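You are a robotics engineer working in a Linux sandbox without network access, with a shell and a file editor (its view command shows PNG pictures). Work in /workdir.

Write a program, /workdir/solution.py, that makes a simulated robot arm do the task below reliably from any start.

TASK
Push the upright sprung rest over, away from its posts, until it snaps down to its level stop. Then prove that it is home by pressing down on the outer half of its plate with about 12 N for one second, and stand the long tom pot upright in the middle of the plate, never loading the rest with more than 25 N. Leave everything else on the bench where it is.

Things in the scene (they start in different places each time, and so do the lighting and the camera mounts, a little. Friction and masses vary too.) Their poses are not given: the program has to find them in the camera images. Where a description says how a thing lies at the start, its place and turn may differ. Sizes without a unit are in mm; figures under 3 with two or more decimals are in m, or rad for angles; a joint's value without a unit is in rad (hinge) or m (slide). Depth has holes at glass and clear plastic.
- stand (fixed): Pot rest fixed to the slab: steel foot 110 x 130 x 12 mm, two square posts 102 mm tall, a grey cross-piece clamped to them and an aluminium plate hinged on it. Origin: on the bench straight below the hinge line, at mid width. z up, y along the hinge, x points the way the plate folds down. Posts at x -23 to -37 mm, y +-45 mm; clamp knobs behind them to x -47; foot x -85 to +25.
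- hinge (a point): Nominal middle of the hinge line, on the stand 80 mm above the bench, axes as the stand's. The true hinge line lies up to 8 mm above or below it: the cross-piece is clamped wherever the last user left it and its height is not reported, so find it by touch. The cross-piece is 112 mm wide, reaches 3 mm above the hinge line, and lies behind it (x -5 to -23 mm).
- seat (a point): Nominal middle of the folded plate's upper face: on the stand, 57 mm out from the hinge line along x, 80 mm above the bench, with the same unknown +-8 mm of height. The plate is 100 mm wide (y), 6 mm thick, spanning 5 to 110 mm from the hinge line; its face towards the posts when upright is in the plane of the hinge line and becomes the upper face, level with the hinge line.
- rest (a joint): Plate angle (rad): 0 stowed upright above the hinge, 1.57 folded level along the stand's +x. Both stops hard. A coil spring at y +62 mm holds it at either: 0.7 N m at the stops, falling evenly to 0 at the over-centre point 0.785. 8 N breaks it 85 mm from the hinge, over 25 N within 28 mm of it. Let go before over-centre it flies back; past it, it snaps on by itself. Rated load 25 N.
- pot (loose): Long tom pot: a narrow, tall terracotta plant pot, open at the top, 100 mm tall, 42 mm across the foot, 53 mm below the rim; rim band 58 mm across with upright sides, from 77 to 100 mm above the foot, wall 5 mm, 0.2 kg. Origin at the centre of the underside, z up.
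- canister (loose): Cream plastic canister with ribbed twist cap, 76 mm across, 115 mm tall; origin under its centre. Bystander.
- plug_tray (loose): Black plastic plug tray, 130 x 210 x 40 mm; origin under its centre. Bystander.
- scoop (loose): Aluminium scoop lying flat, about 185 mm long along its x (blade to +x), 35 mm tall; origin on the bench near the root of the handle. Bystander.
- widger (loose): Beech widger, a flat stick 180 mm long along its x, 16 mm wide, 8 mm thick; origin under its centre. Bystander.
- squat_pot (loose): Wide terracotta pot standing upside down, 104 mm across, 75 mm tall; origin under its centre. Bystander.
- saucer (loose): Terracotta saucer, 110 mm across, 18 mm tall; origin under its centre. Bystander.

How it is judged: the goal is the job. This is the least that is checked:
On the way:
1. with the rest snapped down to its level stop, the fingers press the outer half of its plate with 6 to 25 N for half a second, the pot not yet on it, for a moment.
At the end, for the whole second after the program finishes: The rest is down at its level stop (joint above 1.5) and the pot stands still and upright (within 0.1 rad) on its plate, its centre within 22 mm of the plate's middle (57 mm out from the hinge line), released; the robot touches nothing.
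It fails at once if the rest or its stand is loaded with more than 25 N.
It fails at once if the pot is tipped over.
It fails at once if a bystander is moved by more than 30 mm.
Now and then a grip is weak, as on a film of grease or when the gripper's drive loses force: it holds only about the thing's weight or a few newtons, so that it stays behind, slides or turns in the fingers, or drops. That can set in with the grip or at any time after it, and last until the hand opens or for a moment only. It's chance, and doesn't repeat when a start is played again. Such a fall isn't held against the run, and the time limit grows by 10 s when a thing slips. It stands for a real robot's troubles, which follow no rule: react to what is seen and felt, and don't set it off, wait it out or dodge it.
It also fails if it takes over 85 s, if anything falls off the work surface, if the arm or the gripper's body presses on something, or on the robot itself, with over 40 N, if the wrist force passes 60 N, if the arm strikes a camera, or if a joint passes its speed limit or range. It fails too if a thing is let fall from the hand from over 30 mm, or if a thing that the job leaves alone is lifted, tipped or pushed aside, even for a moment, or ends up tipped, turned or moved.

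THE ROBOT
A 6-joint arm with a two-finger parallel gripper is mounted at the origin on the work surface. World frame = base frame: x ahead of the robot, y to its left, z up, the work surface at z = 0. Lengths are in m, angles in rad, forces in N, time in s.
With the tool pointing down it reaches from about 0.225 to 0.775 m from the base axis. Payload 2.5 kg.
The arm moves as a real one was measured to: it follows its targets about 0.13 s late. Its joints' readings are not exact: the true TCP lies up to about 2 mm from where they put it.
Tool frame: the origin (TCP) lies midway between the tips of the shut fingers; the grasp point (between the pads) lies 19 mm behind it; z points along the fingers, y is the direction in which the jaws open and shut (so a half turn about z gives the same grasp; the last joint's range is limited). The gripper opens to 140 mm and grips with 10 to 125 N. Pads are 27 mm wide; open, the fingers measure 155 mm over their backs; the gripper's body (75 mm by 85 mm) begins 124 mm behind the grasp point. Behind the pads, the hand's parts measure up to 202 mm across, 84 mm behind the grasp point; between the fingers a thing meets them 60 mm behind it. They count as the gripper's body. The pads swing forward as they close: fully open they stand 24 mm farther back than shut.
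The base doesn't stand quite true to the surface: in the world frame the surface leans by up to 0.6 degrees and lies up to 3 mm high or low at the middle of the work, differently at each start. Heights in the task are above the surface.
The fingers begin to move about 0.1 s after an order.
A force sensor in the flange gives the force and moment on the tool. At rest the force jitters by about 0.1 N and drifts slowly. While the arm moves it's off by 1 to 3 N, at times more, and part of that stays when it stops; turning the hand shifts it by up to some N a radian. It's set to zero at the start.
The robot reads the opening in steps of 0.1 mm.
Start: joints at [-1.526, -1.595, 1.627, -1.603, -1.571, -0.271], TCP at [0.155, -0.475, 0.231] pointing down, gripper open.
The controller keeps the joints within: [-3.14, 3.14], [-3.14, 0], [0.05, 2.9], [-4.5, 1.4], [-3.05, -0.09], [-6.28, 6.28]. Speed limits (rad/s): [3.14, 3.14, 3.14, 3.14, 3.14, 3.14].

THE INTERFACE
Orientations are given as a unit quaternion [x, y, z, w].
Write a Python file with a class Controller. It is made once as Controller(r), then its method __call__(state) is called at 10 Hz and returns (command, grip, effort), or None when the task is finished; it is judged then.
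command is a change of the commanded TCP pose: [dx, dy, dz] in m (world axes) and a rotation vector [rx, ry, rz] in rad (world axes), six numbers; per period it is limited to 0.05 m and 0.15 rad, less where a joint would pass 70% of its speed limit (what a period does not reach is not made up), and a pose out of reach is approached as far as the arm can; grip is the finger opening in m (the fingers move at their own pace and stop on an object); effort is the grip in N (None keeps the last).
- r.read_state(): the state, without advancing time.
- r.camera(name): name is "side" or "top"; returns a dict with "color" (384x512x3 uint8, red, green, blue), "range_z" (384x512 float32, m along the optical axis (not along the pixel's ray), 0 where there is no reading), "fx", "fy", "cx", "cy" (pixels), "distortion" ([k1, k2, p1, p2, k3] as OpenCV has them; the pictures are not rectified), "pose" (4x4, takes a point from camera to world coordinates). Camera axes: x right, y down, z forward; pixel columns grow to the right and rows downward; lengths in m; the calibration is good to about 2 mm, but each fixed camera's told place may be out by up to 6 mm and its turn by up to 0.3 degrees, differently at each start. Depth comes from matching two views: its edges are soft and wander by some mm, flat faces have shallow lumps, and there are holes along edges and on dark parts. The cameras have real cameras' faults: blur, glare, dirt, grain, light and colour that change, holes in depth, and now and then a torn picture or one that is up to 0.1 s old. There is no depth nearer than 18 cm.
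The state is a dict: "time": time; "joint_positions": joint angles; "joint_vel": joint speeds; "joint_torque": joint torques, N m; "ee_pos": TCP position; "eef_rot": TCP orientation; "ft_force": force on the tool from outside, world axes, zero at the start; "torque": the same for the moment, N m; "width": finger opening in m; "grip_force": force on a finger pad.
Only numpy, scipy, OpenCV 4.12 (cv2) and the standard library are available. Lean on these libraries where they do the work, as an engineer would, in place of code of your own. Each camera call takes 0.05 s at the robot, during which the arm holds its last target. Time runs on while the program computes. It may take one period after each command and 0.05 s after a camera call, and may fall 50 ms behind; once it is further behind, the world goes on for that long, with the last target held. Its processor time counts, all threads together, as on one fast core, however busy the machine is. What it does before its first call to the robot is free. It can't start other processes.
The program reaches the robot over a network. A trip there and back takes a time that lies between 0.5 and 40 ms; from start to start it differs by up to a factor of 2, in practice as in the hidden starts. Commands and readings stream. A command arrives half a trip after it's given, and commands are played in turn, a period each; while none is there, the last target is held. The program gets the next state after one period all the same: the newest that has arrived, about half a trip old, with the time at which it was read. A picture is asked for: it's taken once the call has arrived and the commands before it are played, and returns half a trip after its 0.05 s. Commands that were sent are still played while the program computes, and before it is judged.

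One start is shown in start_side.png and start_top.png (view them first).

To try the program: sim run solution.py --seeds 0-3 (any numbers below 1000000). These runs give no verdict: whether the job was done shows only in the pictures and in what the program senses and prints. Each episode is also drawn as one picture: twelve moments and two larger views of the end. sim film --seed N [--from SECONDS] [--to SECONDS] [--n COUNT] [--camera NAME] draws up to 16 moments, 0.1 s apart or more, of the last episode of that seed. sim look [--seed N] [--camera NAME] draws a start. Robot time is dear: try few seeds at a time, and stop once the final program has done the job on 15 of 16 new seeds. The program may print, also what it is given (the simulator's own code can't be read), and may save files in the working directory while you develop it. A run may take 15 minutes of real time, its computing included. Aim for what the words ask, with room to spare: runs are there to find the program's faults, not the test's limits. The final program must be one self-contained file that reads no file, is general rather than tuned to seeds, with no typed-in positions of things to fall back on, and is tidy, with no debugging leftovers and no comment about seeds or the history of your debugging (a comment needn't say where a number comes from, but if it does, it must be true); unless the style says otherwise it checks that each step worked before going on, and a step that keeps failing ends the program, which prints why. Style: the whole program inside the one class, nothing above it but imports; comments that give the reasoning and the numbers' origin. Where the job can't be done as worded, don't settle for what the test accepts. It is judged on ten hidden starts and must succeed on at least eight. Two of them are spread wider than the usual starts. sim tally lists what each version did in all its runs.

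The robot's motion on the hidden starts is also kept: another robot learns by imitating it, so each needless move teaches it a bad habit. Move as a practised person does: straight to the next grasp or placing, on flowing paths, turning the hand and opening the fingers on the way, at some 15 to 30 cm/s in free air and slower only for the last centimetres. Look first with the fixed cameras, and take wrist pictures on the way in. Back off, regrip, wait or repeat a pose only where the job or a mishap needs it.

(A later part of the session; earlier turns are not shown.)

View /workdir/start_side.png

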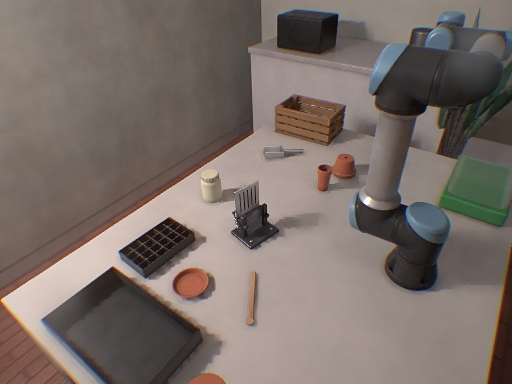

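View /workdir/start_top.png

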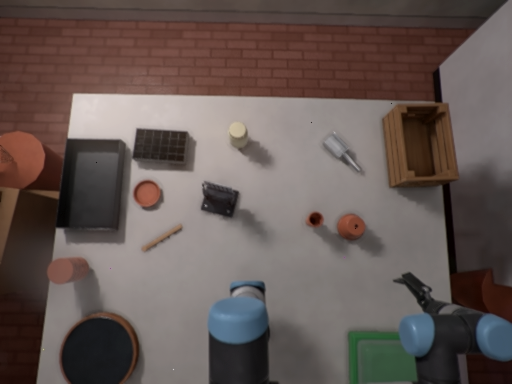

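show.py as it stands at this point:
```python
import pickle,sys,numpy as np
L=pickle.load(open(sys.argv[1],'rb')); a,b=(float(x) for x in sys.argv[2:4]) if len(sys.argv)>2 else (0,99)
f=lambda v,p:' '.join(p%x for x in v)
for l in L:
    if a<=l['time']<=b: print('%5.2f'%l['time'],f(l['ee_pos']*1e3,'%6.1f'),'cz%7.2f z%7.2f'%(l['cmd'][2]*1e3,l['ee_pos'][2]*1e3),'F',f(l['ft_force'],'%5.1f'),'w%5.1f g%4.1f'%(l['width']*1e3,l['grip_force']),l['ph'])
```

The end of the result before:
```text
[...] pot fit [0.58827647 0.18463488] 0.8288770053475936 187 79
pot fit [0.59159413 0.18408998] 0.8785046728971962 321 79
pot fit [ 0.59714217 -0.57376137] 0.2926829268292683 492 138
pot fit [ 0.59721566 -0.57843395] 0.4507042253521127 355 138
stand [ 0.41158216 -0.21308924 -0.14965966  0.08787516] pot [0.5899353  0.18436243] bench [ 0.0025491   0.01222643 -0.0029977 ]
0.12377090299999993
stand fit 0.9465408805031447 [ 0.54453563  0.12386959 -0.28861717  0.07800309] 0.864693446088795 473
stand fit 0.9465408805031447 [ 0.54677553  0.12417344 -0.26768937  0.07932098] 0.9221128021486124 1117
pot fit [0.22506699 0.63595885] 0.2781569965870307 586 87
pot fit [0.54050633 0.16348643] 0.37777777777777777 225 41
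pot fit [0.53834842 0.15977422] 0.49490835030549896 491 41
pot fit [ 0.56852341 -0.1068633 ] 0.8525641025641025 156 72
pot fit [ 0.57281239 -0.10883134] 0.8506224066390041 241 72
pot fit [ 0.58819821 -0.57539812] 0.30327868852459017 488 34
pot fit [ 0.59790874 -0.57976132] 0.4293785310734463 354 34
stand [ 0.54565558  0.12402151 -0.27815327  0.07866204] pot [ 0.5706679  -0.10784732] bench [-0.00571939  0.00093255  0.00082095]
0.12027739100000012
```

```bash
cd /workdir; cat solution.py wrap.txt > dev.py; sim run dev.py --seeds 0; python3 show.py logs/$(ls logs | tail -1); ls pics
```

```text
seed 0: ran (23.22 s)
  peaks (forces smoothed over 0.04 s; joint_speed as a share of its limit): {'wrist_N': 12.4, 'joint_speed': 0.25}
  printed:
    stand fit 0.9512349588347055 [ 0.55567148  0.08691026 -0.36993145  0.0833941 ] 0.9103869653767821 491
    stand fit 0.9512349588347055 [ 0.55026437  0.08509386 -0.33018737  0.08523643] 0.9310661764705882 1088
    pot fit [0.23119211 0.63815107] 0.29245283018867924 636 74
    pot fit [0.250274   0.61162251] 0.022388059701492536 268 74
    pot fit [ 0.51387406 -0.08380537] 0.8838709677419355 155 64
    pot fit [ 0.50957275 -0.08561964] 0.888030888030888 259 64
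    pot fit [ 0.59685136 -0.57425807] 0.32857142857142857 490 170
    pot fit [ 0.5941291  -0.57961611] 0.4243243243243243 370 170
    stand [ 0.55296793  0.08600206 -0.35005941  0.08431527] pot [ 0.5117234  -0.08471251] bench [-0.00023096  0.0087828   0.00083827]
    logs/1799213865060548518.pkl
    plate z 0.08985514551935028 seen 0.08551638120623227
    set down -0.001886407368511589
    logs/1799213865060548518.pkl
seed 0 drawn, picture: /workdir/pics/film_7_0.png
1 run
 0.00  155.3 -475.3  231.2 cz 231.14 z 231.19 F   0.0   0.0   0.0 w140.1 g 0.0 _fold
 0.50  155.6 -474.7  231.2 cz 231.08 z 231.16 F  -0.4  -0.8   0.1 w140.1 g 0.0 _fold
 0.60  157.9 -470.4  231.1 cz 230.96 z 231.06 F  -0.7  -0.6  -0.7 w121.9 g 0.0 _fold
 0.70  161.5 -463.7  231.0 cz 230.77 z 231.04 F  -1.8  -1.1  -0.4 w 96.8 g 0.0 _fold
 0.80  168.2 -451.5  230.9 cz 230.56 z 230.92 F  -1.5  -0.8  -0.7 w 71.8 g 0.0 _fold
 0.90  178.3 -433.0  230.8 cz 230.35 z 230.84 F  -1.3  -1.3  -0.6 w 46.8 g 0.0 _fold
 1.00  190.6 -410.4  230.8 cz 230.14 z 230.76 F  -0.5   0.0  -1.2 w 21.8 g 0.0 _fold
 1.10  203.6 -386.5  230.6 cz 229.93 z 230.61 F  -0.6  -0.1  -0.6 w  0.6 g 0.0 _fold
 1.20  216.8 -362.2  230.4 cz 229.71 z 230.41 F   0.4   1.2  -0.8 w  0.0 g 0.0 _fold
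 1.30  230.0 -337.8  230.2 cz 229.50 z 230.18 F  -2.5  -0.2  -0.4 w  0.0 g 0.0 _fold
 1.40  243.1 -313.4  229.9 cz 229.29 z 229.94 F  -1.1   1.9  -0.9 w  0.0 g 0.0 _fold
 1.50  256.3 -289.1  229.7 cz 229.08 z 229.71 F  -1.1   1.4  -0.3 w  0.0 g 0.0 _fold
 1.60  269.4 -264.7  229.5 cz 228.87 z 229.47 F  -1.5   1.4  -0.1 w  0.0 g 0.0 _fold
 1.70  282.5 -240.3  229.2 cz 228.65 z 229.23 F  -2.0  -0.1  -0.3 w  0.0 g 0.0 _fold
 1.80  295.7 -216.0  229.0 cz 228.44 z 229.01 F  -2.8   0.4  -0.5 w  0.0 g 0.0 _fold
 1.90  308.8 -191.6  228.8 cz 228.23 z 228.79 F  -1.6  -0.5  -0.1 w  0.0 g 0.0 _fold
 2.00  321.9 -167.3  228.6 cz 228.02 z 228.57 F  -2.6  -0.4   0.0 w  0.0 g 0.0 _fold
 2.10  335.0 -142.9  228.3 cz 227.80 z 228.33 F  -3.2  -0.2   0.8 w  0.0 g 0.0 _fold
 2.20  348.1 -118.6  228.1 cz 227.59 z 228.14 F  -4.7  -0.5  -0.0 w  0.0 g 0.0 _fold
 2.30  361.2  -94.2  228.0 cz 227.38 z 227.95 F  -3.4   1.0   0.7 w  0.0 g 0.0 _fold
 2.40  374.3  -69.9  227.8 cz 227.17 z 227.76 F  -3.4  -0.4  -1.2 w  0.0 g 0.0 _fold
 2.50  387.4  -45.5  227.6 cz 226.95 z 227.58 F  -4.3  -0.7  -0.6 w  0.0 g 0.0 _fold
 2.60  400.5  -21.1  227.4 cz 226.74 z 227.40 F  -4.4  -1.7  -0.5 w  0.0 g 0.0 _fold
 2.70  413.6    3.2  227.2 cz 226.53 z 227.21 F  -4.2   0.3  -1.5 w  0.0 g 0.0 _fold
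 2.80  426.7   27.6  227.0 cz 225.56 z 227.02 F  -3.1  -1.1  -1.6 w  0.0 g 0.0 _fold
 2.90  439.9   52.0  226.8 cz 219.92 z 226.78 F  -3.6  -1.8   0.4 w  0.0 g 0.0 _fold
 3.00  453.1   75.6  225.7 cz 209.41 z 225.70 F  -5.1  -2.5   0.9 w  0.0 g 0.0 _fold
 3.10  465.7   94.9  221.2 cz 193.88 z 221.23 F  -3.4   1.4   1.2 w  0.0 g 0.0 _fold
 3.20  476.3  106.1  212.1 cz 179.63 z 212.12 F  -4.9  -0.4   0.7 w  0.0 g 0.0 _fold
 3.30  485.4  108.8  198.6 cz 173.97 z 198.64 F  -4.8  -0.8  -0.6 w  0.0 g 0.0 _fold
 3.40  495.3  106.8  185.2 cz 173.89 z 185.15 F  -5.8  -1.2  -0.4 w  0.0 g 0.0 _fold
 3.50  506.6  102.9  177.0 cz 173.87 z 177.04 F  -4.3  -0.3  -1.7 w  0.0 g 0.0 _fold
 3.60  517.6   98.9  174.5 cz 173.86 z 174.51 F  -4.8  -1.3  -1.5 w  0.0 g 0.0 _fold
 3.70  524.9   96.2  173.9 cz 173.84 z 173.92 F  -4.6  -1.3  -0.2 w  0.0 g 0.0 _fold
 3.80  529.6   94.5  173.8 cz 173.80 z 173.83 F  -4.6  -1.4   0.0 w  0.0 g 0.0 _fold
 3.90  533.5   93.1  173.8 cz 173.66 z 173.84 F  -4.7  -1.5  -0.8 w  0.0 g 0.0 _fold
 4.00  537.3   91.7  173.8 cz 173.28 z 173.81 F  -5.7  -0.3  -0.3 w  0.0 g 0.0 _fold
 4.10  540.6   90.6  173.7 cz 172.31 z 173.69 F -13.1   0.8   5.5 w -0.0 g 4.1 _fold
 4.20  545.4   88.9  173.4 cz 170.69 z 173.42 F -12.2   0.8   5.4 w -0.0 g 4.0 _fold
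 4.30  552.0   86.5  172.6 cz 168.55 z 172.60 F -10.9   1.0   3.5 w -0.0 g 3.6 _fold
 4.40  559.2   84.0  171.1 cz 165.85 z 171.10 F -11.1   1.8   1.5 w -0.0 g 3.1 _fold
 4.50  566.2   81.4  168.9 cz 162.57 z 168.90 F  -9.5   1.9  -1.1 w -0.0 g 2.5 _fold
 4.60  573.2   78.9  166.2 cz 158.72 z 166.24 F  -8.8   2.1  -1.6 w -0.0 g 1.9 _fold
 4.70  580.2   76.2  163.2 cz 154.31 z 163.23 F  -8.3   0.2  -0.3 w  0.0 g 1.3 _fold
 4.80  587.0   73.7  159.7 cz 149.37 z 159.71 F  -6.9  -0.3  -0.8 w  0.0 g 0.7 _fold
 4.90  593.5   71.3  155.6 cz 143.93 z 155.62 F  -4.8  -1.1   0.1 w  0.0 g 0.2 _fold
 5.00  599.5   69.0  150.9 cz 138.00 z 150.93 F  -4.5  -1.5   0.0 w  0.0 g 0.0 _fold
 5.10  605.0   67.0  145.7 cz 131.63 z 145.65 F  -5.6  -1.0  -0.7 w  0.0 g 0.0 _fold
 5.20  610.1   65.1  139.9 cz 124.87 z 139.89 F  -4.9  -1.9  -0.5 w  0.0 g 0.0 _fold
 5.30  614.7   63.5  133.7 cz 117.75 z 133.66 F  -3.9  -1.1  -0.6 w  0.0 g 0.0 _fold
 5.40  618.7   62.0  127.0 cz 112.72 z 127.02 F  -5.1  -0.5  -0.9 w  0.0 g 0.0 _fold
 5.50  622.0   60.8  120.3 cz 108.03 z 120.29 F  -5.2  -1.6  -0.5 w  0.0 g 0.0 _fold
 5.60  624.3   60.0  114.5 cz 103.29 z 114.53 F  -5.1  -1.1   0.1 w  0.0 g 0.0 _fold
 5.70  626.0   59.3  109.6 cz  98.55 z 109.59 F  -4.8  -1.4   0.1 w  0.0 g 0.0 _fold
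 5.80  627.4   58.8  104.8 cz  95.52 z 104.85 F  -4.5  -0.9  -0.1 w  0.0 g 0.0 _fold
 5.90  628.7   58.4  100.2 cz  95.52 z 100.22 F  -4.6  -2.0   0.4 w  0.0 g 0.0 _press
 6.00  629.5   58.0   96.9 cz  95.52 z  96.86 F  -3.8  -0.7   0.1 w  0.0 g 0.0 _press
 6.10  629.9   57.9   95.7 cz  95.52 z  95.73 F  -4.6  -0.3  -0.1 w  0.0 g 0.0 _press
 6.20  630.0   57.9   95.5 cz  95.22 z  95.54 F  -4.6  -0.7  -0.1 w  0.0 g 0.0 _press
 6.30  630.0   57.9   95.5 cz  94.92 z  95.50 F  -4.8  -0.8  -0.2 w  0.0 g 0.0 _press
 6.40  630.0   57.9   95.3 cz  94.62 z  95.30 F  -4.7  -1.0  -0.3 w  0.0 g 0.0 _press
 6.50  630.0   57.9   95.0 cz  94.32 z  95.03 F  -4.6  -0.6  -0.1 w  0.0 g 0.0 _press
 6.60  630.0   57.9   94.7 cz  94.02 z  94.72 F  -4.6  -1.0   0.0 w  0.0 g 0.0 _press
 6.70  630.0   57.9   94.4 cz  93.72 z  94.42 F  -4.5  -0.7   0.0 w  0.0 g 0.0 _press
 6.80  630.0   57.9   94.1 cz  93.42 z  94.12 F  -4.8  -0.6   0.1 w  0.0 g 0.0 _press
 6.90  630.0   57.9   93.8 cz  93.12 z  93.82 F  -5.1  -0.9   0.4 w  0.0 g 0.0 _press
 7.00  630.0   57.9   93.5 cz  92.82 z  93.53 F  -4.9  -0.3  -0.0 w  0.0 g 0.0 _press
 7.10  630.0   57.9   93.2 cz  92.52 z  93.21 F  -4.9  -0.4   0.0 w  0.0 g 0.0 _press
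 7.20  630.0   57.9   92.9 cz  92.22 z  92.93 F  -4.8  -0.4  -0.1 w  0.0 g 0.0 _press
 7.30  630.0   57.9   92.6 cz  91.92 z  92.61 F  -4.6  -0.7  -0.2 w  0.0 g 0.0 _press
 7.40  630.0   57.9   92.3 cz  91.62 z  92.31 F  -4.6  -1.0   0.1 w  0.0 g 0.0 _press
 7.50  630.0   57.9   92.0 cz  91.32 z  92.02 F  -4.4  -1.2  -0.0 w  0.0 g 0.0 _press
 7.60  630.0   57.9   91.7 cz  91.02 z  91.72 F  -4.4  -0.9  -0.1 w  0.0 g 0.0 _press
 7.70  630.0   57.9   91.4 cz  90.72 z  91.43 F  -4.4  -0.8  -0.1 w  0.0 g 0.0 _press
 7.80  630.0   57.9   91.1 cz  90.42 z  91.11 F  -4.0  -0.4  -0.2 w  0.0 g 0.0 _press
 7.90  630.0   57.9   90.8 cz  90.12 z  90.81 F  -4.3  -0.5  -0.2 w  0.0 g 0.0 _press
 8.00  630.0   57.9   90.5 cz  89.82 z  90.53 F  -4.3  -0.7  -0.0 w  0.0 g 0.0 _press
 8.10  630.0   57.9   90.2 cz  89.52 z  90.22 F  -3.9  -0.3   0.6 w  0.0 g 0.3 _press
 8.20  630.0   57.9   90.1 cz  89.52 z  90.09 F  -5.8  -0.6   3.9 w -0.0 g 2.0 _press
 8.30  630.0   57.9   90.0 cz  89.52 z  90.03 F  -6.9  -0.5   6.1 w  0.0 g 3.1 _press
 8.40  630.1   57.9   90.0 cz  89.52 z  90.03 F  -7.4  -0.8   6.6 w  0.0 g 3.3 _press
 8.50  630.1   57.9   90.0 cz  89.52 z  90.02 F  -7.1  -0.4   6.7 w  0.0 g 3.3 _press
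 8.60  630.1   57.9   90.0 cz  89.52 z  90.02 F  -7.4  -0.5   6.9 w  0.0 g 3.3 _press
 8.70  630.1   57.9   90.0 cz  89.52 z  90.02 F  -7.2  -0.5   6.6 w  0.0 g 3.3 _press
 8.80  630.0   57.9   90.0 cz  89.46 z  90.02 F  -7.3  -0.7   6.8 w  0.0 g 3.3 _press
 8.90  630.0   57.9   90.0 cz  89.41 z  90.01 F  -7.7  -0.5   6.6 w  0.0 g 3.3 _press
 9.00  630.1   57.9   90.0 cz  89.36 z  89.99 F  -7.7  -0.6   7.2 w  0.0 g 3.5 _press
 9.10  630.1   57.9   90.0 cz  89.32 z  89.99 F  -8.0  -0.3   7.7 w  0.0 g 3.8 _press
 9.20  630.1   57.9   90.0 cz  89.28 z  89.97 F  -8.2  -0.6   8.0 w  0.0 g 4.0 _press
 9.30  630.1   57.9   90.0 cz  89.25 z  89.96 F  -8.3  -0.7   8.6 w  0.0 g 4.2 _press
 9.40  630.1   57.9   90.0 cz  89.22 z  89.95 F  -8.2  -0.7   8.9 w  0.0 g 4.4 _press
 9.50  630.1   57.9   89.9 cz  89.19 z  89.93 F  -8.9  -0.6   9.1 w  0.0 g 4.6 _press
 9.60  630.1   57.9   89.9 cz  89.17 z  89.93 F  -8.7  -0.6   9.7 w  0.0 g 4.7 _press
 9.70  630.1   57.9   89.9 cz  89.15 z  89.92 F  -9.0  -0.7  10.0 w  0.0 g 4.8 _press
 9.80  630.1   57.9   89.9 cz  89.13 z  89.92 F  -9.0  -0.4   9.8 w  0.0 g 4.9 _press
 9.90  630.1   57.9   89.9 cz  89.11 z  89.91 F  -9.2  -0.4  10.1 w  0.0 g 5.0 _press
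10.00  630.1   57.9   89.9 cz  89.10 z  89.91 F  -9.0  -0.7  10.5 w  0.0 g 5.1 _press
10.10  630.1   57.9   89.9 cz  89.09 z  89.90 F  -9.4  -0.8  10.7 w  0.0 g 5.2 _press
10.20  630.1   57.9   89.9 cz  89.08 z  89.89 F  -9.3  -0.8  10.8 w  0.0 g 5.3 _press
10.30  630.1   57.9   89.9 cz  89.07 z  89.87 F  -9.4  -0.8  11.0 w  0.0 g 5.3 _press
10.40  630.1   57.9   89.9 cz  89.06 z  89.88 F  -9.5  -0.6  10.9 w  0.0 g 5.4 _press
10.50  630.1   57.9   89.9 cz  89.05 z  89.88 F  -9.4  -0.4  11.2 w  0.0 g 5.4 _press
10.60  630.1   57.9   89.9 cz  89.05 z  89.88 F  -9.1  -0.5  11.5 w  0.0 g 5.4 _press
10.70  630.1   57.9   89.9 cz  89.04 z  89.86 F  -9.3  -0.5  11.1 w  0.0 g 5.5 _press
10.80  630.1   57.9   89.9 cz  89.03 z  89.87 F  -9.5  -0.5  11.0 w  0.0 g 5.5 _press
10.90  630.1   57.9   89.9 cz  89.03 z  89.86 F  -9.5  -0.4  11.5 w  0.0 g 5.5 _press
11.00  630.1   57.9   89.9 cz  89.02 z  89.87 F  -9.3  -0.5  11.1 w  0.0 g 5.5 _press
11.10  630.1   57.9   89.9 cz  89.01 z  89.87 F  -9.5  -0.9  11.4 w  0.0 g 5.6 _press
11.20  630.1   57.9   89.9 cz  89.01 z  89.85 F  -9.4  -0.6  11.4 w  0.0 g 5.6 _press
11.30  630.1   57.9   89.9 cz  92.51 z  89.86 F  -9.5  -0.6  11.5 w  0.0 g 5.6 _pick
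11.40  630.0   57.9   90.0 cz 102.97 z  90.05 F  -6.9  -1.1   4.3 w -0.0 g 2.0 _pick
11.50  629.8   57.9   92.2 cz 120.41 z  92.25 F  -4.7  -1.1  -2.4 w -0.0 g 0.0 _pick
11.60  629.8   57.9  100.6 cz 137.99 z 100.58 F  -5.3  -1.2  -1.2 w -0.0 g 0.0 _pick
11.70  629.8   57.6  115.2 cz 149.32 z 115.23 F  -4.6  -1.5  -0.4 w -0.0 g 0.0 _pick
11.80  627.7   54.9  131.8 cz 154.64 z 131.82 F  -3.8  -0.0   0.6 w 18.2 g 0.0 _pick
11.90  620.9   46.5  144.7 cz 154.98 z 144.65 F  -2.7  -0.5   0.3 w 43.2 g 0.0 _pick
12.00  608.5   31.3  152.1 cz 154.98 z 152.07 F  -3.5  -1.2  -0.2 w 68.2 g 0.0 _pick
12.10  592.2   11.5  154.6 cz 154.98 z 154.55 F  -4.4  -0.9  -0.6 w 93.1 g 0.0 _pick
12.20  574.6   -9.8  155.1 cz 153.48 z 155.09 F  -4.2  -1.7   1.4 w100.0 g 0.0 _pick
12.30  556.9  -31.2  155.1 cz 145.05 z 155.07 F  -5.0  -0.5  -0.7 w100.0 g 0.0 _pick
12.40  540.0  -51.6  153.5 cz 133.01 z 153.50 F  -6.3  -0.8  -0.5 w100.0 g 0.0 _pick
12.50  526.6  -67.7  147.1 cz 118.74 z 147.14 F  -5.3  -0.7   0.4 w100.0 g 0.0 _pick
12.60  518.3  -77.5  136.5 cz 103.81 z 136.51 F  -4.5  -0.7   1.0 w100.0 g 0.0 _pick
12.70  514.0  -82.4  123.2 cz  88.83 z 123.17 F  -5.1  -2.4   0.3 w100.0 g 0.0 _pick
12.80  512.4  -84.3  108.6 cz  73.94 z 108.56 F  -5.1  -0.7   0.1 w100.0 g 0.0 _pick
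12.90  512.0  -84.7   93.7 cz  63.47 z  93.69 F  -4.9  -1.1  -0.4 w100.0 g 0.0 _pick
13.00  511.8  -84.7   79.1 cz  59.98 z  79.14 F  -4.3  -1.7  -0.2 w100.0 g 0.0 _pick
13.10  511.6  -84.7   67.8 cz  59.98 z  67.78 F  -4.4  -0.2  -1.5 w100.0 g 0.0 _pick
13.20  511.6  -84.7   62.0 cz  59.98 z  62.02 F  -4.7  -1.1  -0.1 w100.0 g 0.0 _pick
13.30  511.6  -84.7   60.3 cz  59.98 z  60.33 F  -4.7  -1.8  -1.0 w 81.8 g 0.0 _pick
13.40  511.7  -84.8   60.1 cz  59.98 z  60.05 F  -6.3   0.7  10.8 w 57.4 g23.6 _pick
13.50  511.9  -84.9   60.2 cz  59.98 z  60.25 F  -5.9  -1.7   3.6 w 57.1 g24.6 _pick
13.60  511.9  -84.9   60.3 cz  59.98 z  60.25 F  -6.2  -1.7   3.7 w 57.1 g24.6 _pick
13.70  511.9  -84.9   60.2 cz  59.98 z  60.25 F  -5.8  -1.6   3.6 w 57.1 g24.6 _pick
13.80  511.9  -84.9   60.3 cz  59.98 z  60.26 F  -6.2  -1.7   3.7 w 57.1 g24.6 _pick
13.90  511.9  -84.9   60.3 cz  59.98 z  60.25 F  -6.1  -1.7   3.8 w 57.1 g24.6 _pick
14.00  511.9  -84.9   60.3 cz  59.98 z  60.26 F  -5.8  -1.6   3.6 w 57.1 g24.6 _pick
14.10  511.9  -84.9   60.3 cz  59.98 z  60.25 F  -6.2  -1.6   4.0 w 57.1 g24.6 _pick
14.20  511.9  -84.9   60.3 cz  59.98 z  60.26 F  -5.8  -1.5   3.6 w 57.1 g24.6 _pick
14.30  511.9  -84.9   60.3 cz  63.47 z  60.25 F  -5.9  -1.5   3.7 w 57.1 g24.6 _place/_move
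14.40  511.7  -84.8   60.4 cz  73.55 z  60.42 F  -4.8  -1.5  -2.8 w 57.1 g25.3 _place/_move
14.50  511.4  -84.6   62.9 cz  90.47 z  62.94 F  -4.7  -0.5  -3.1 w 57.1 g25.3 _place/_move
14.60  511.4  -84.6   71.1 cz 114.18 z  71.11 F  -4.6  -0.7  -3.8 w 57.1 g25.3 _place/_move
14.70  511.5  -84.6   85.8 cz 141.70 z  85.81 F  -4.6  -1.1  -4.4 w 57.1 g25.3 _place/_move
14.80  511.7  -84.7  107.0 cz 169.03 z 107.03 F  -4.9  -1.3  -2.6 w 57.1 g25.3 _place/_move
14.90  512.0  -84.8  132.8 cz 190.52 z 132.76 F  -5.8  -1.8  -3.6 w 57.1 g25.3 _place/_move
15.00  512.7  -84.1  159.4 cz 203.70 z 159.39 F  -5.7  -2.4  -2.7 w 57.1 g25.3 _place/_move
15.10  515.5  -79.7  182.2 cz 209.60 z 182.20 F  -5.7  -0.8  -0.4 w 57.1 g25.4 _place/_move
15.20  521.7  -69.8  197.9 cz 209.86 z 197.92 F  -5.3  -3.0  -1.3 w 57.1 g25.4 _place/_move
15.30  532.0  -53.3  206.5 cz 209.86 z 206.48 F  -5.9  -2.3  -1.9 w 57.1 g25.4 _place/_move
15.40  545.3  -32.1  209.2 cz 209.86 z 209.20 F  -4.8  -1.8  -1.4 w 57.1 g25.3 _place/_move
15.50  559.6   -9.2  209.7 cz 208.48 z 209.72 F  -4.3  -2.0  -1.6 w 57.1 g25.3 _place/_move
15.60  573.9   13.6  209.7 cz 204.21 z 209.70 F  -3.6  -1.7  -1.8 w 57.1 g25.3 _place/_move
15.70  586.4   33.8  208.5 cz 198.40 z 208.49 F  -4.1  -0.2  -1.4 w 57.1 g25.3 _place/_move
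15.80  595.6   48.8  205.0 cz 189.99 z 205.05 F  -4.0   0.3  -2.2 w 57.1 g25.3 _place/_move
15.90  601.4   58.4  199.7 cz 180.23 z 199.67 F  -3.9  -0.3  -2.3 w 57.1 g25.3 _place/_move
16.00  604.7   63.7  192.1 cz 170.39 z 192.14 F  -4.4  -0.5  -1.1 w 57.1 g25.3 _place/_move
16.10  606.0   65.8  183.0 cz 161.25 z 182.99 F  -3.8  -0.8  -2.1 w 57.1 g25.3 _place/_move
16.20  606.3   66.4  173.3 cz 157.86 z 173.35 F  -4.6  -1.7  -2.9 w 57.1 g25.3 _place/_move
16.30  606.3   66.5  164.5 cz 157.86 z 164.46 F  -4.4  -1.8  -3.5 w 57.1 g25.3 _place
16.40  606.2   66.5  159.4 cz 157.86 z 159.40 F  -5.4  -1.6  -2.9 w 57.1 g25.3 _place
16.50  606.3   66.5  157.9 cz 157.86 z 157.90 F  -4.2  -0.8  -2.8 w 57.1 g25.3 _place
16.60  606.4   66.5  157.7 cz 157.56 z 157.67 F  -4.2  -1.0  -2.2 w 57.1 g25.3 _place
16.70  606.4   66.5  157.6 cz 157.26 z 157.60 F  -4.4  -0.9  -2.5 w 57.1 g25.3 _place
16.80  606.4   66.5  157.4 cz 156.96 z 157.40 F  -4.1  -0.8  -2.3 w 57.1 g25.3 _place
16.90  606.4   66.5  157.1 cz 156.66 z 157.11 F  -3.9  -0.8  -2.4 w 57.1 g25.3 _place
17.00  606.4   66.5  156.8 cz 156.36 z 156.82 F  -4.3  -1.3  -2.3 w 57.1 g25.3 _place
17.10  606.4   66.5  156.5 cz 156.06 z 156.52 F  -4.0  -0.8  -2.1 w 57.1 g25.3 _place
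17.20  606.4   66.5  156.2 cz 155.76 z 156.22 F  -4.2  -1.3  -2.2 w 57.1 g25.3 _place
17.30  606.4   66.5  155.9 cz 155.46 z 155.91 F  -4.7  -1.3  -2.4 w 57.1 g25.3 _place
17.40  606.4   66.5  155.6 cz 155.16 z 155.61 F  -4.8  -1.4  -2.2 w 57.1 g25.3 _place
17.50  606.4   66.5  155.3 cz 154.86 z 155.33 F  -4.8  -1.7  -2.5 w 57.1 g25.3 _place
17.60  606.4   66.5  155.0 cz 154.56 z 155.00 F  -4.7  -1.7  -3.0 w 57.1 g25.3 _place
17.70  606.4   66.5  154.7 cz 154.26 z 154.71 F  -4.8  -1.4  -2.7 w 57.1 g25.3 _place
17.80  606.4   66.5  154.4 cz 153.96 z 154.42 F  -4.9  -0.9  -2.5 w 57.1 g25.3 _place
17.90  606.4   66.5  154.1 cz 153.66 z 154.12 F  -4.9  -0.9  -2.6 w 57.1 g25.3 _place
18.00  606.4   66.5  153.8 cz 153.36 z 153.83 F  -4.6  -0.9  -2.2 w 57.1 g25.3 _place
18.10  606.4   66.5  153.5 cz 153.06 z 153.51 F  -4.5  -1.3  -2.4 w 57.1 g25.3 _place
18.20  606.4   66.5  153.2 cz 152.76 z 153.22 F  -4.7  -1.2  -2.7 w 57.1 g25.3 _place
18.30  606.4   66.5  152.9 cz 152.46 z 152.91 F  -4.1  -1.4  -2.3 w 57.1 g25.3 _place
18.40  606.4   66.5  152.6 cz 152.16 z 152.61 F  -4.3  -1.3  -2.5 w 57.1 g25.3 _place
18.50  606.4   66.5  152.3 cz 151.86 z 152.32 F  -4.7  -1.7  -2.1 w 57.1 g25.3 _place
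18.60  606.4   66.5  152.0 cz 151.56 z 152.02 F  -4.9  -1.3  -1.9 w 57.1 g25.3 _place
18.70  606.4   66.5  151.7 cz 151.26 z 151.72 F  -4.3  -1.3  -2.3 w 57.1 g25.3 _place
18.80  606.4   66.5  151.4 cz 150.96 z 151.42 F  -4.7  -1.1  -2.7 w 57.1 g25.3 _place
18.90  606.4   66.5  151.1 cz 150.66 z 151.12 F  -4.5  -1.4  -2.5 w 57.1 g25.3 _place
19.00  606.4   66.5  150.8 cz 150.36 z 150.82 F  -4.7  -1.9  -2.3 w 57.1 g25.3 _place
19.10  606.4   66.5  150.5 cz 150.06 z 150.53 F  -4.1  -1.4  -2.3 w 57.1 g25.3 _place
19.20  606.4   66.5  150.2 cz 149.76 z 150.22 F  -4.3  -1.4  -2.2 w 57.1 g25.3 _place
19.30  606.4   66.5  149.9 cz 149.46 z 149.91 F  -4.8  -1.2  -2.3 w 57.1 g25.3 _place
19.40  606.4   66.5  149.6 cz 149.16 z 149.61 F  -4.8  -1.6  -2.7 w 57.1 g25.3 _place
19.50  606.4   66.5  149.3 cz 148.86 z 149.32 F  -4.6  -1.1  -2.3 w 57.1 g25.3 _place
19.60  606.4   66.5  149.0 cz 148.56 z 149.02 F  -4.1  -0.8  -2.3 w 57.1 g25.3 _place
19.70  606.4   66.5  148.7 cz 148.26 z 148.72 F  -4.2  -1.0  -2.6 w 57.1 g25.3 _place
19.80  606.4   66.5  148.4 cz 147.96 z 148.42 F  -4.4  -0.5  -2.1 w 57.1 g25.3 _place
19.90  606.4   66.5  148.1 cz 147.66 z 148.11 F  -4.9  -0.9  -2.2 w 57.1 g25.3 _place
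20.00  606.5   66.4  148.0 cz 147.66 z 147.97 F  -4.6  -1.1   0.6 w 57.1 g25.5 _place
20.10  606.6   66.4  147.9 cz 147.66 z 147.89 F  -5.1  -1.4   2.5 w 57.1 g25.6 _place
20.20  606.6   66.4  147.9 cz 147.66 z 147.89 F  -4.7  -1.5   2.8 w 57.1 g25.6 _place
20.30  606.6   66.4  147.9 cz 147.66 z 147.89 F  -5.0  -1.3   3.0 w 57.1 g25.6 _place
20.40  606.6   66.4  147.9 cz 147.66 z 147.90 F  -5.2  -1.3   2.6 w 57.1 g25.6 _place
20.50  606.6   66.4  147.9 cz 147.66 z 147.89 F  -4.7  -1.3   2.6 w 57.1 g25.6 _place
20.60  606.5   66.4  147.7 cz 147.66 z 147.69 F  -4.2  -0.9   0.4 w 75.2 g 0.0 _place
20.70  606.5   66.4  147.7 cz 147.66 z 147.67 F  -4.3  -0.7   0.3 w 98.8 g 0.0 _place
20.80  606.5   66.5  147.7 cz 147.66 z 147.67 F  -4.1  -0.9   0.2 w100.0 g 0.0 _place
20.90  606.5   66.4  147.7 cz 147.66 z 147.67 F  -4.1  -0.8   0.2 w100.0 g 0.0 _place
21.00  606.5   66.4  147.7 cz 147.66 z 147.66 F  -4.5  -0.9   0.3 w100.0 g 0.0 _place
21.10  606.5   66.5  147.7 cz 147.66 z 147.67 F  -4.5  -0.6   0.5 w100.0 g 0.0 _place
21.20  606.5   66.4  147.7 cz 151.08 z 147.66 F  -4.3  -0.5   0.3 w100.0 g 0.0 _place/_move
21.30  606.4   66.5  147.9 cz 161.11 z 147.92 F  -4.5  -0.1  -0.5 w100.0 g 0.0 _place/_move
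21.40  606.4   66.5  150.7 cz 177.86 z 150.72 F  -4.2  -0.2  -1.1 w100.0 g 0.0 _place/_move
21.50  606.3   66.5  158.8 cz 197.45 z 158.85 F  -4.6  -0.9  -2.1 w100.0 g 0.0 _place/_move
21.60  606.5   66.4  173.1 cz 214.20 z 173.14 F  -4.2  -0.7  -0.8 w100.0 g 0.0 _place/_move
21.70  606.7   66.4  191.1 cz 224.23 z 191.11 F  -5.3  -1.6  -0.1 w100.0 g 0.0 _place/_move
21.80  606.8   66.4  208.1 cz 227.66 z 208.05 F  -4.4  -0.7   0.7 w100.0 g 0.0 _place/_move
21.90  606.8   66.4  219.9 cz 227.66 z 219.94 F  -4.8  -1.0   1.1 w100.0 g 0.0 
film_7_0.png
```

View /workdir/pics/film_7_0.png

```bash
cd /workdir; sim film --seed 0 --from 3.6 --to 15.6 --n 16; sim film --seed 0 --from 12.8 --to 13.8 --n 4 --camera side; ls pics
```

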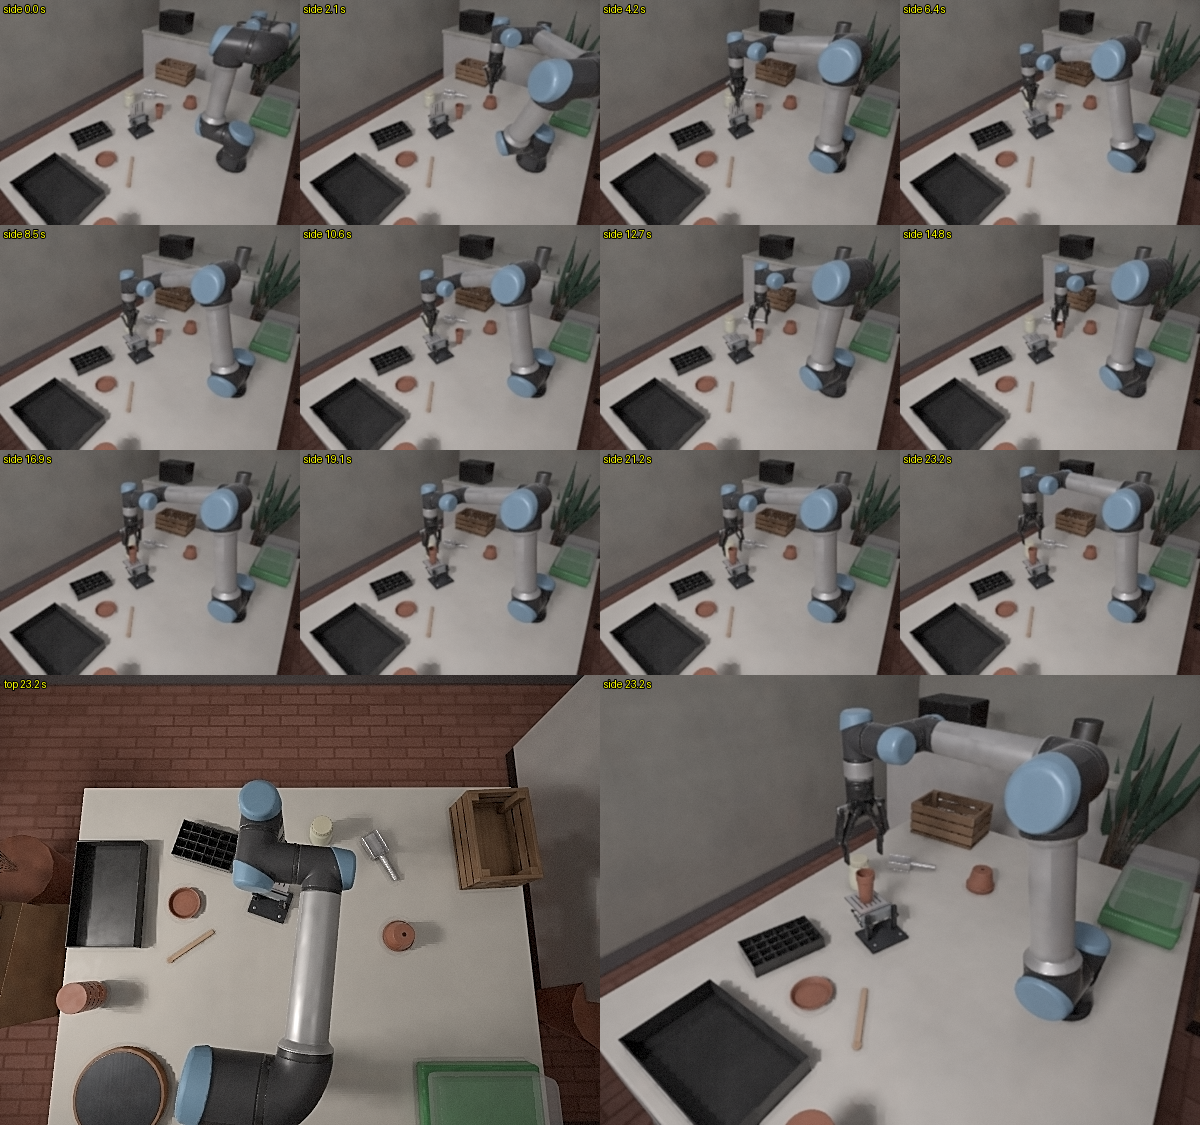

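```text
picture: /workdir/pics/part_0_0.png
picture: /workdir/pics/part_1_0.png
film_7_0.png
part_0_0.png
part_1_0.png
```

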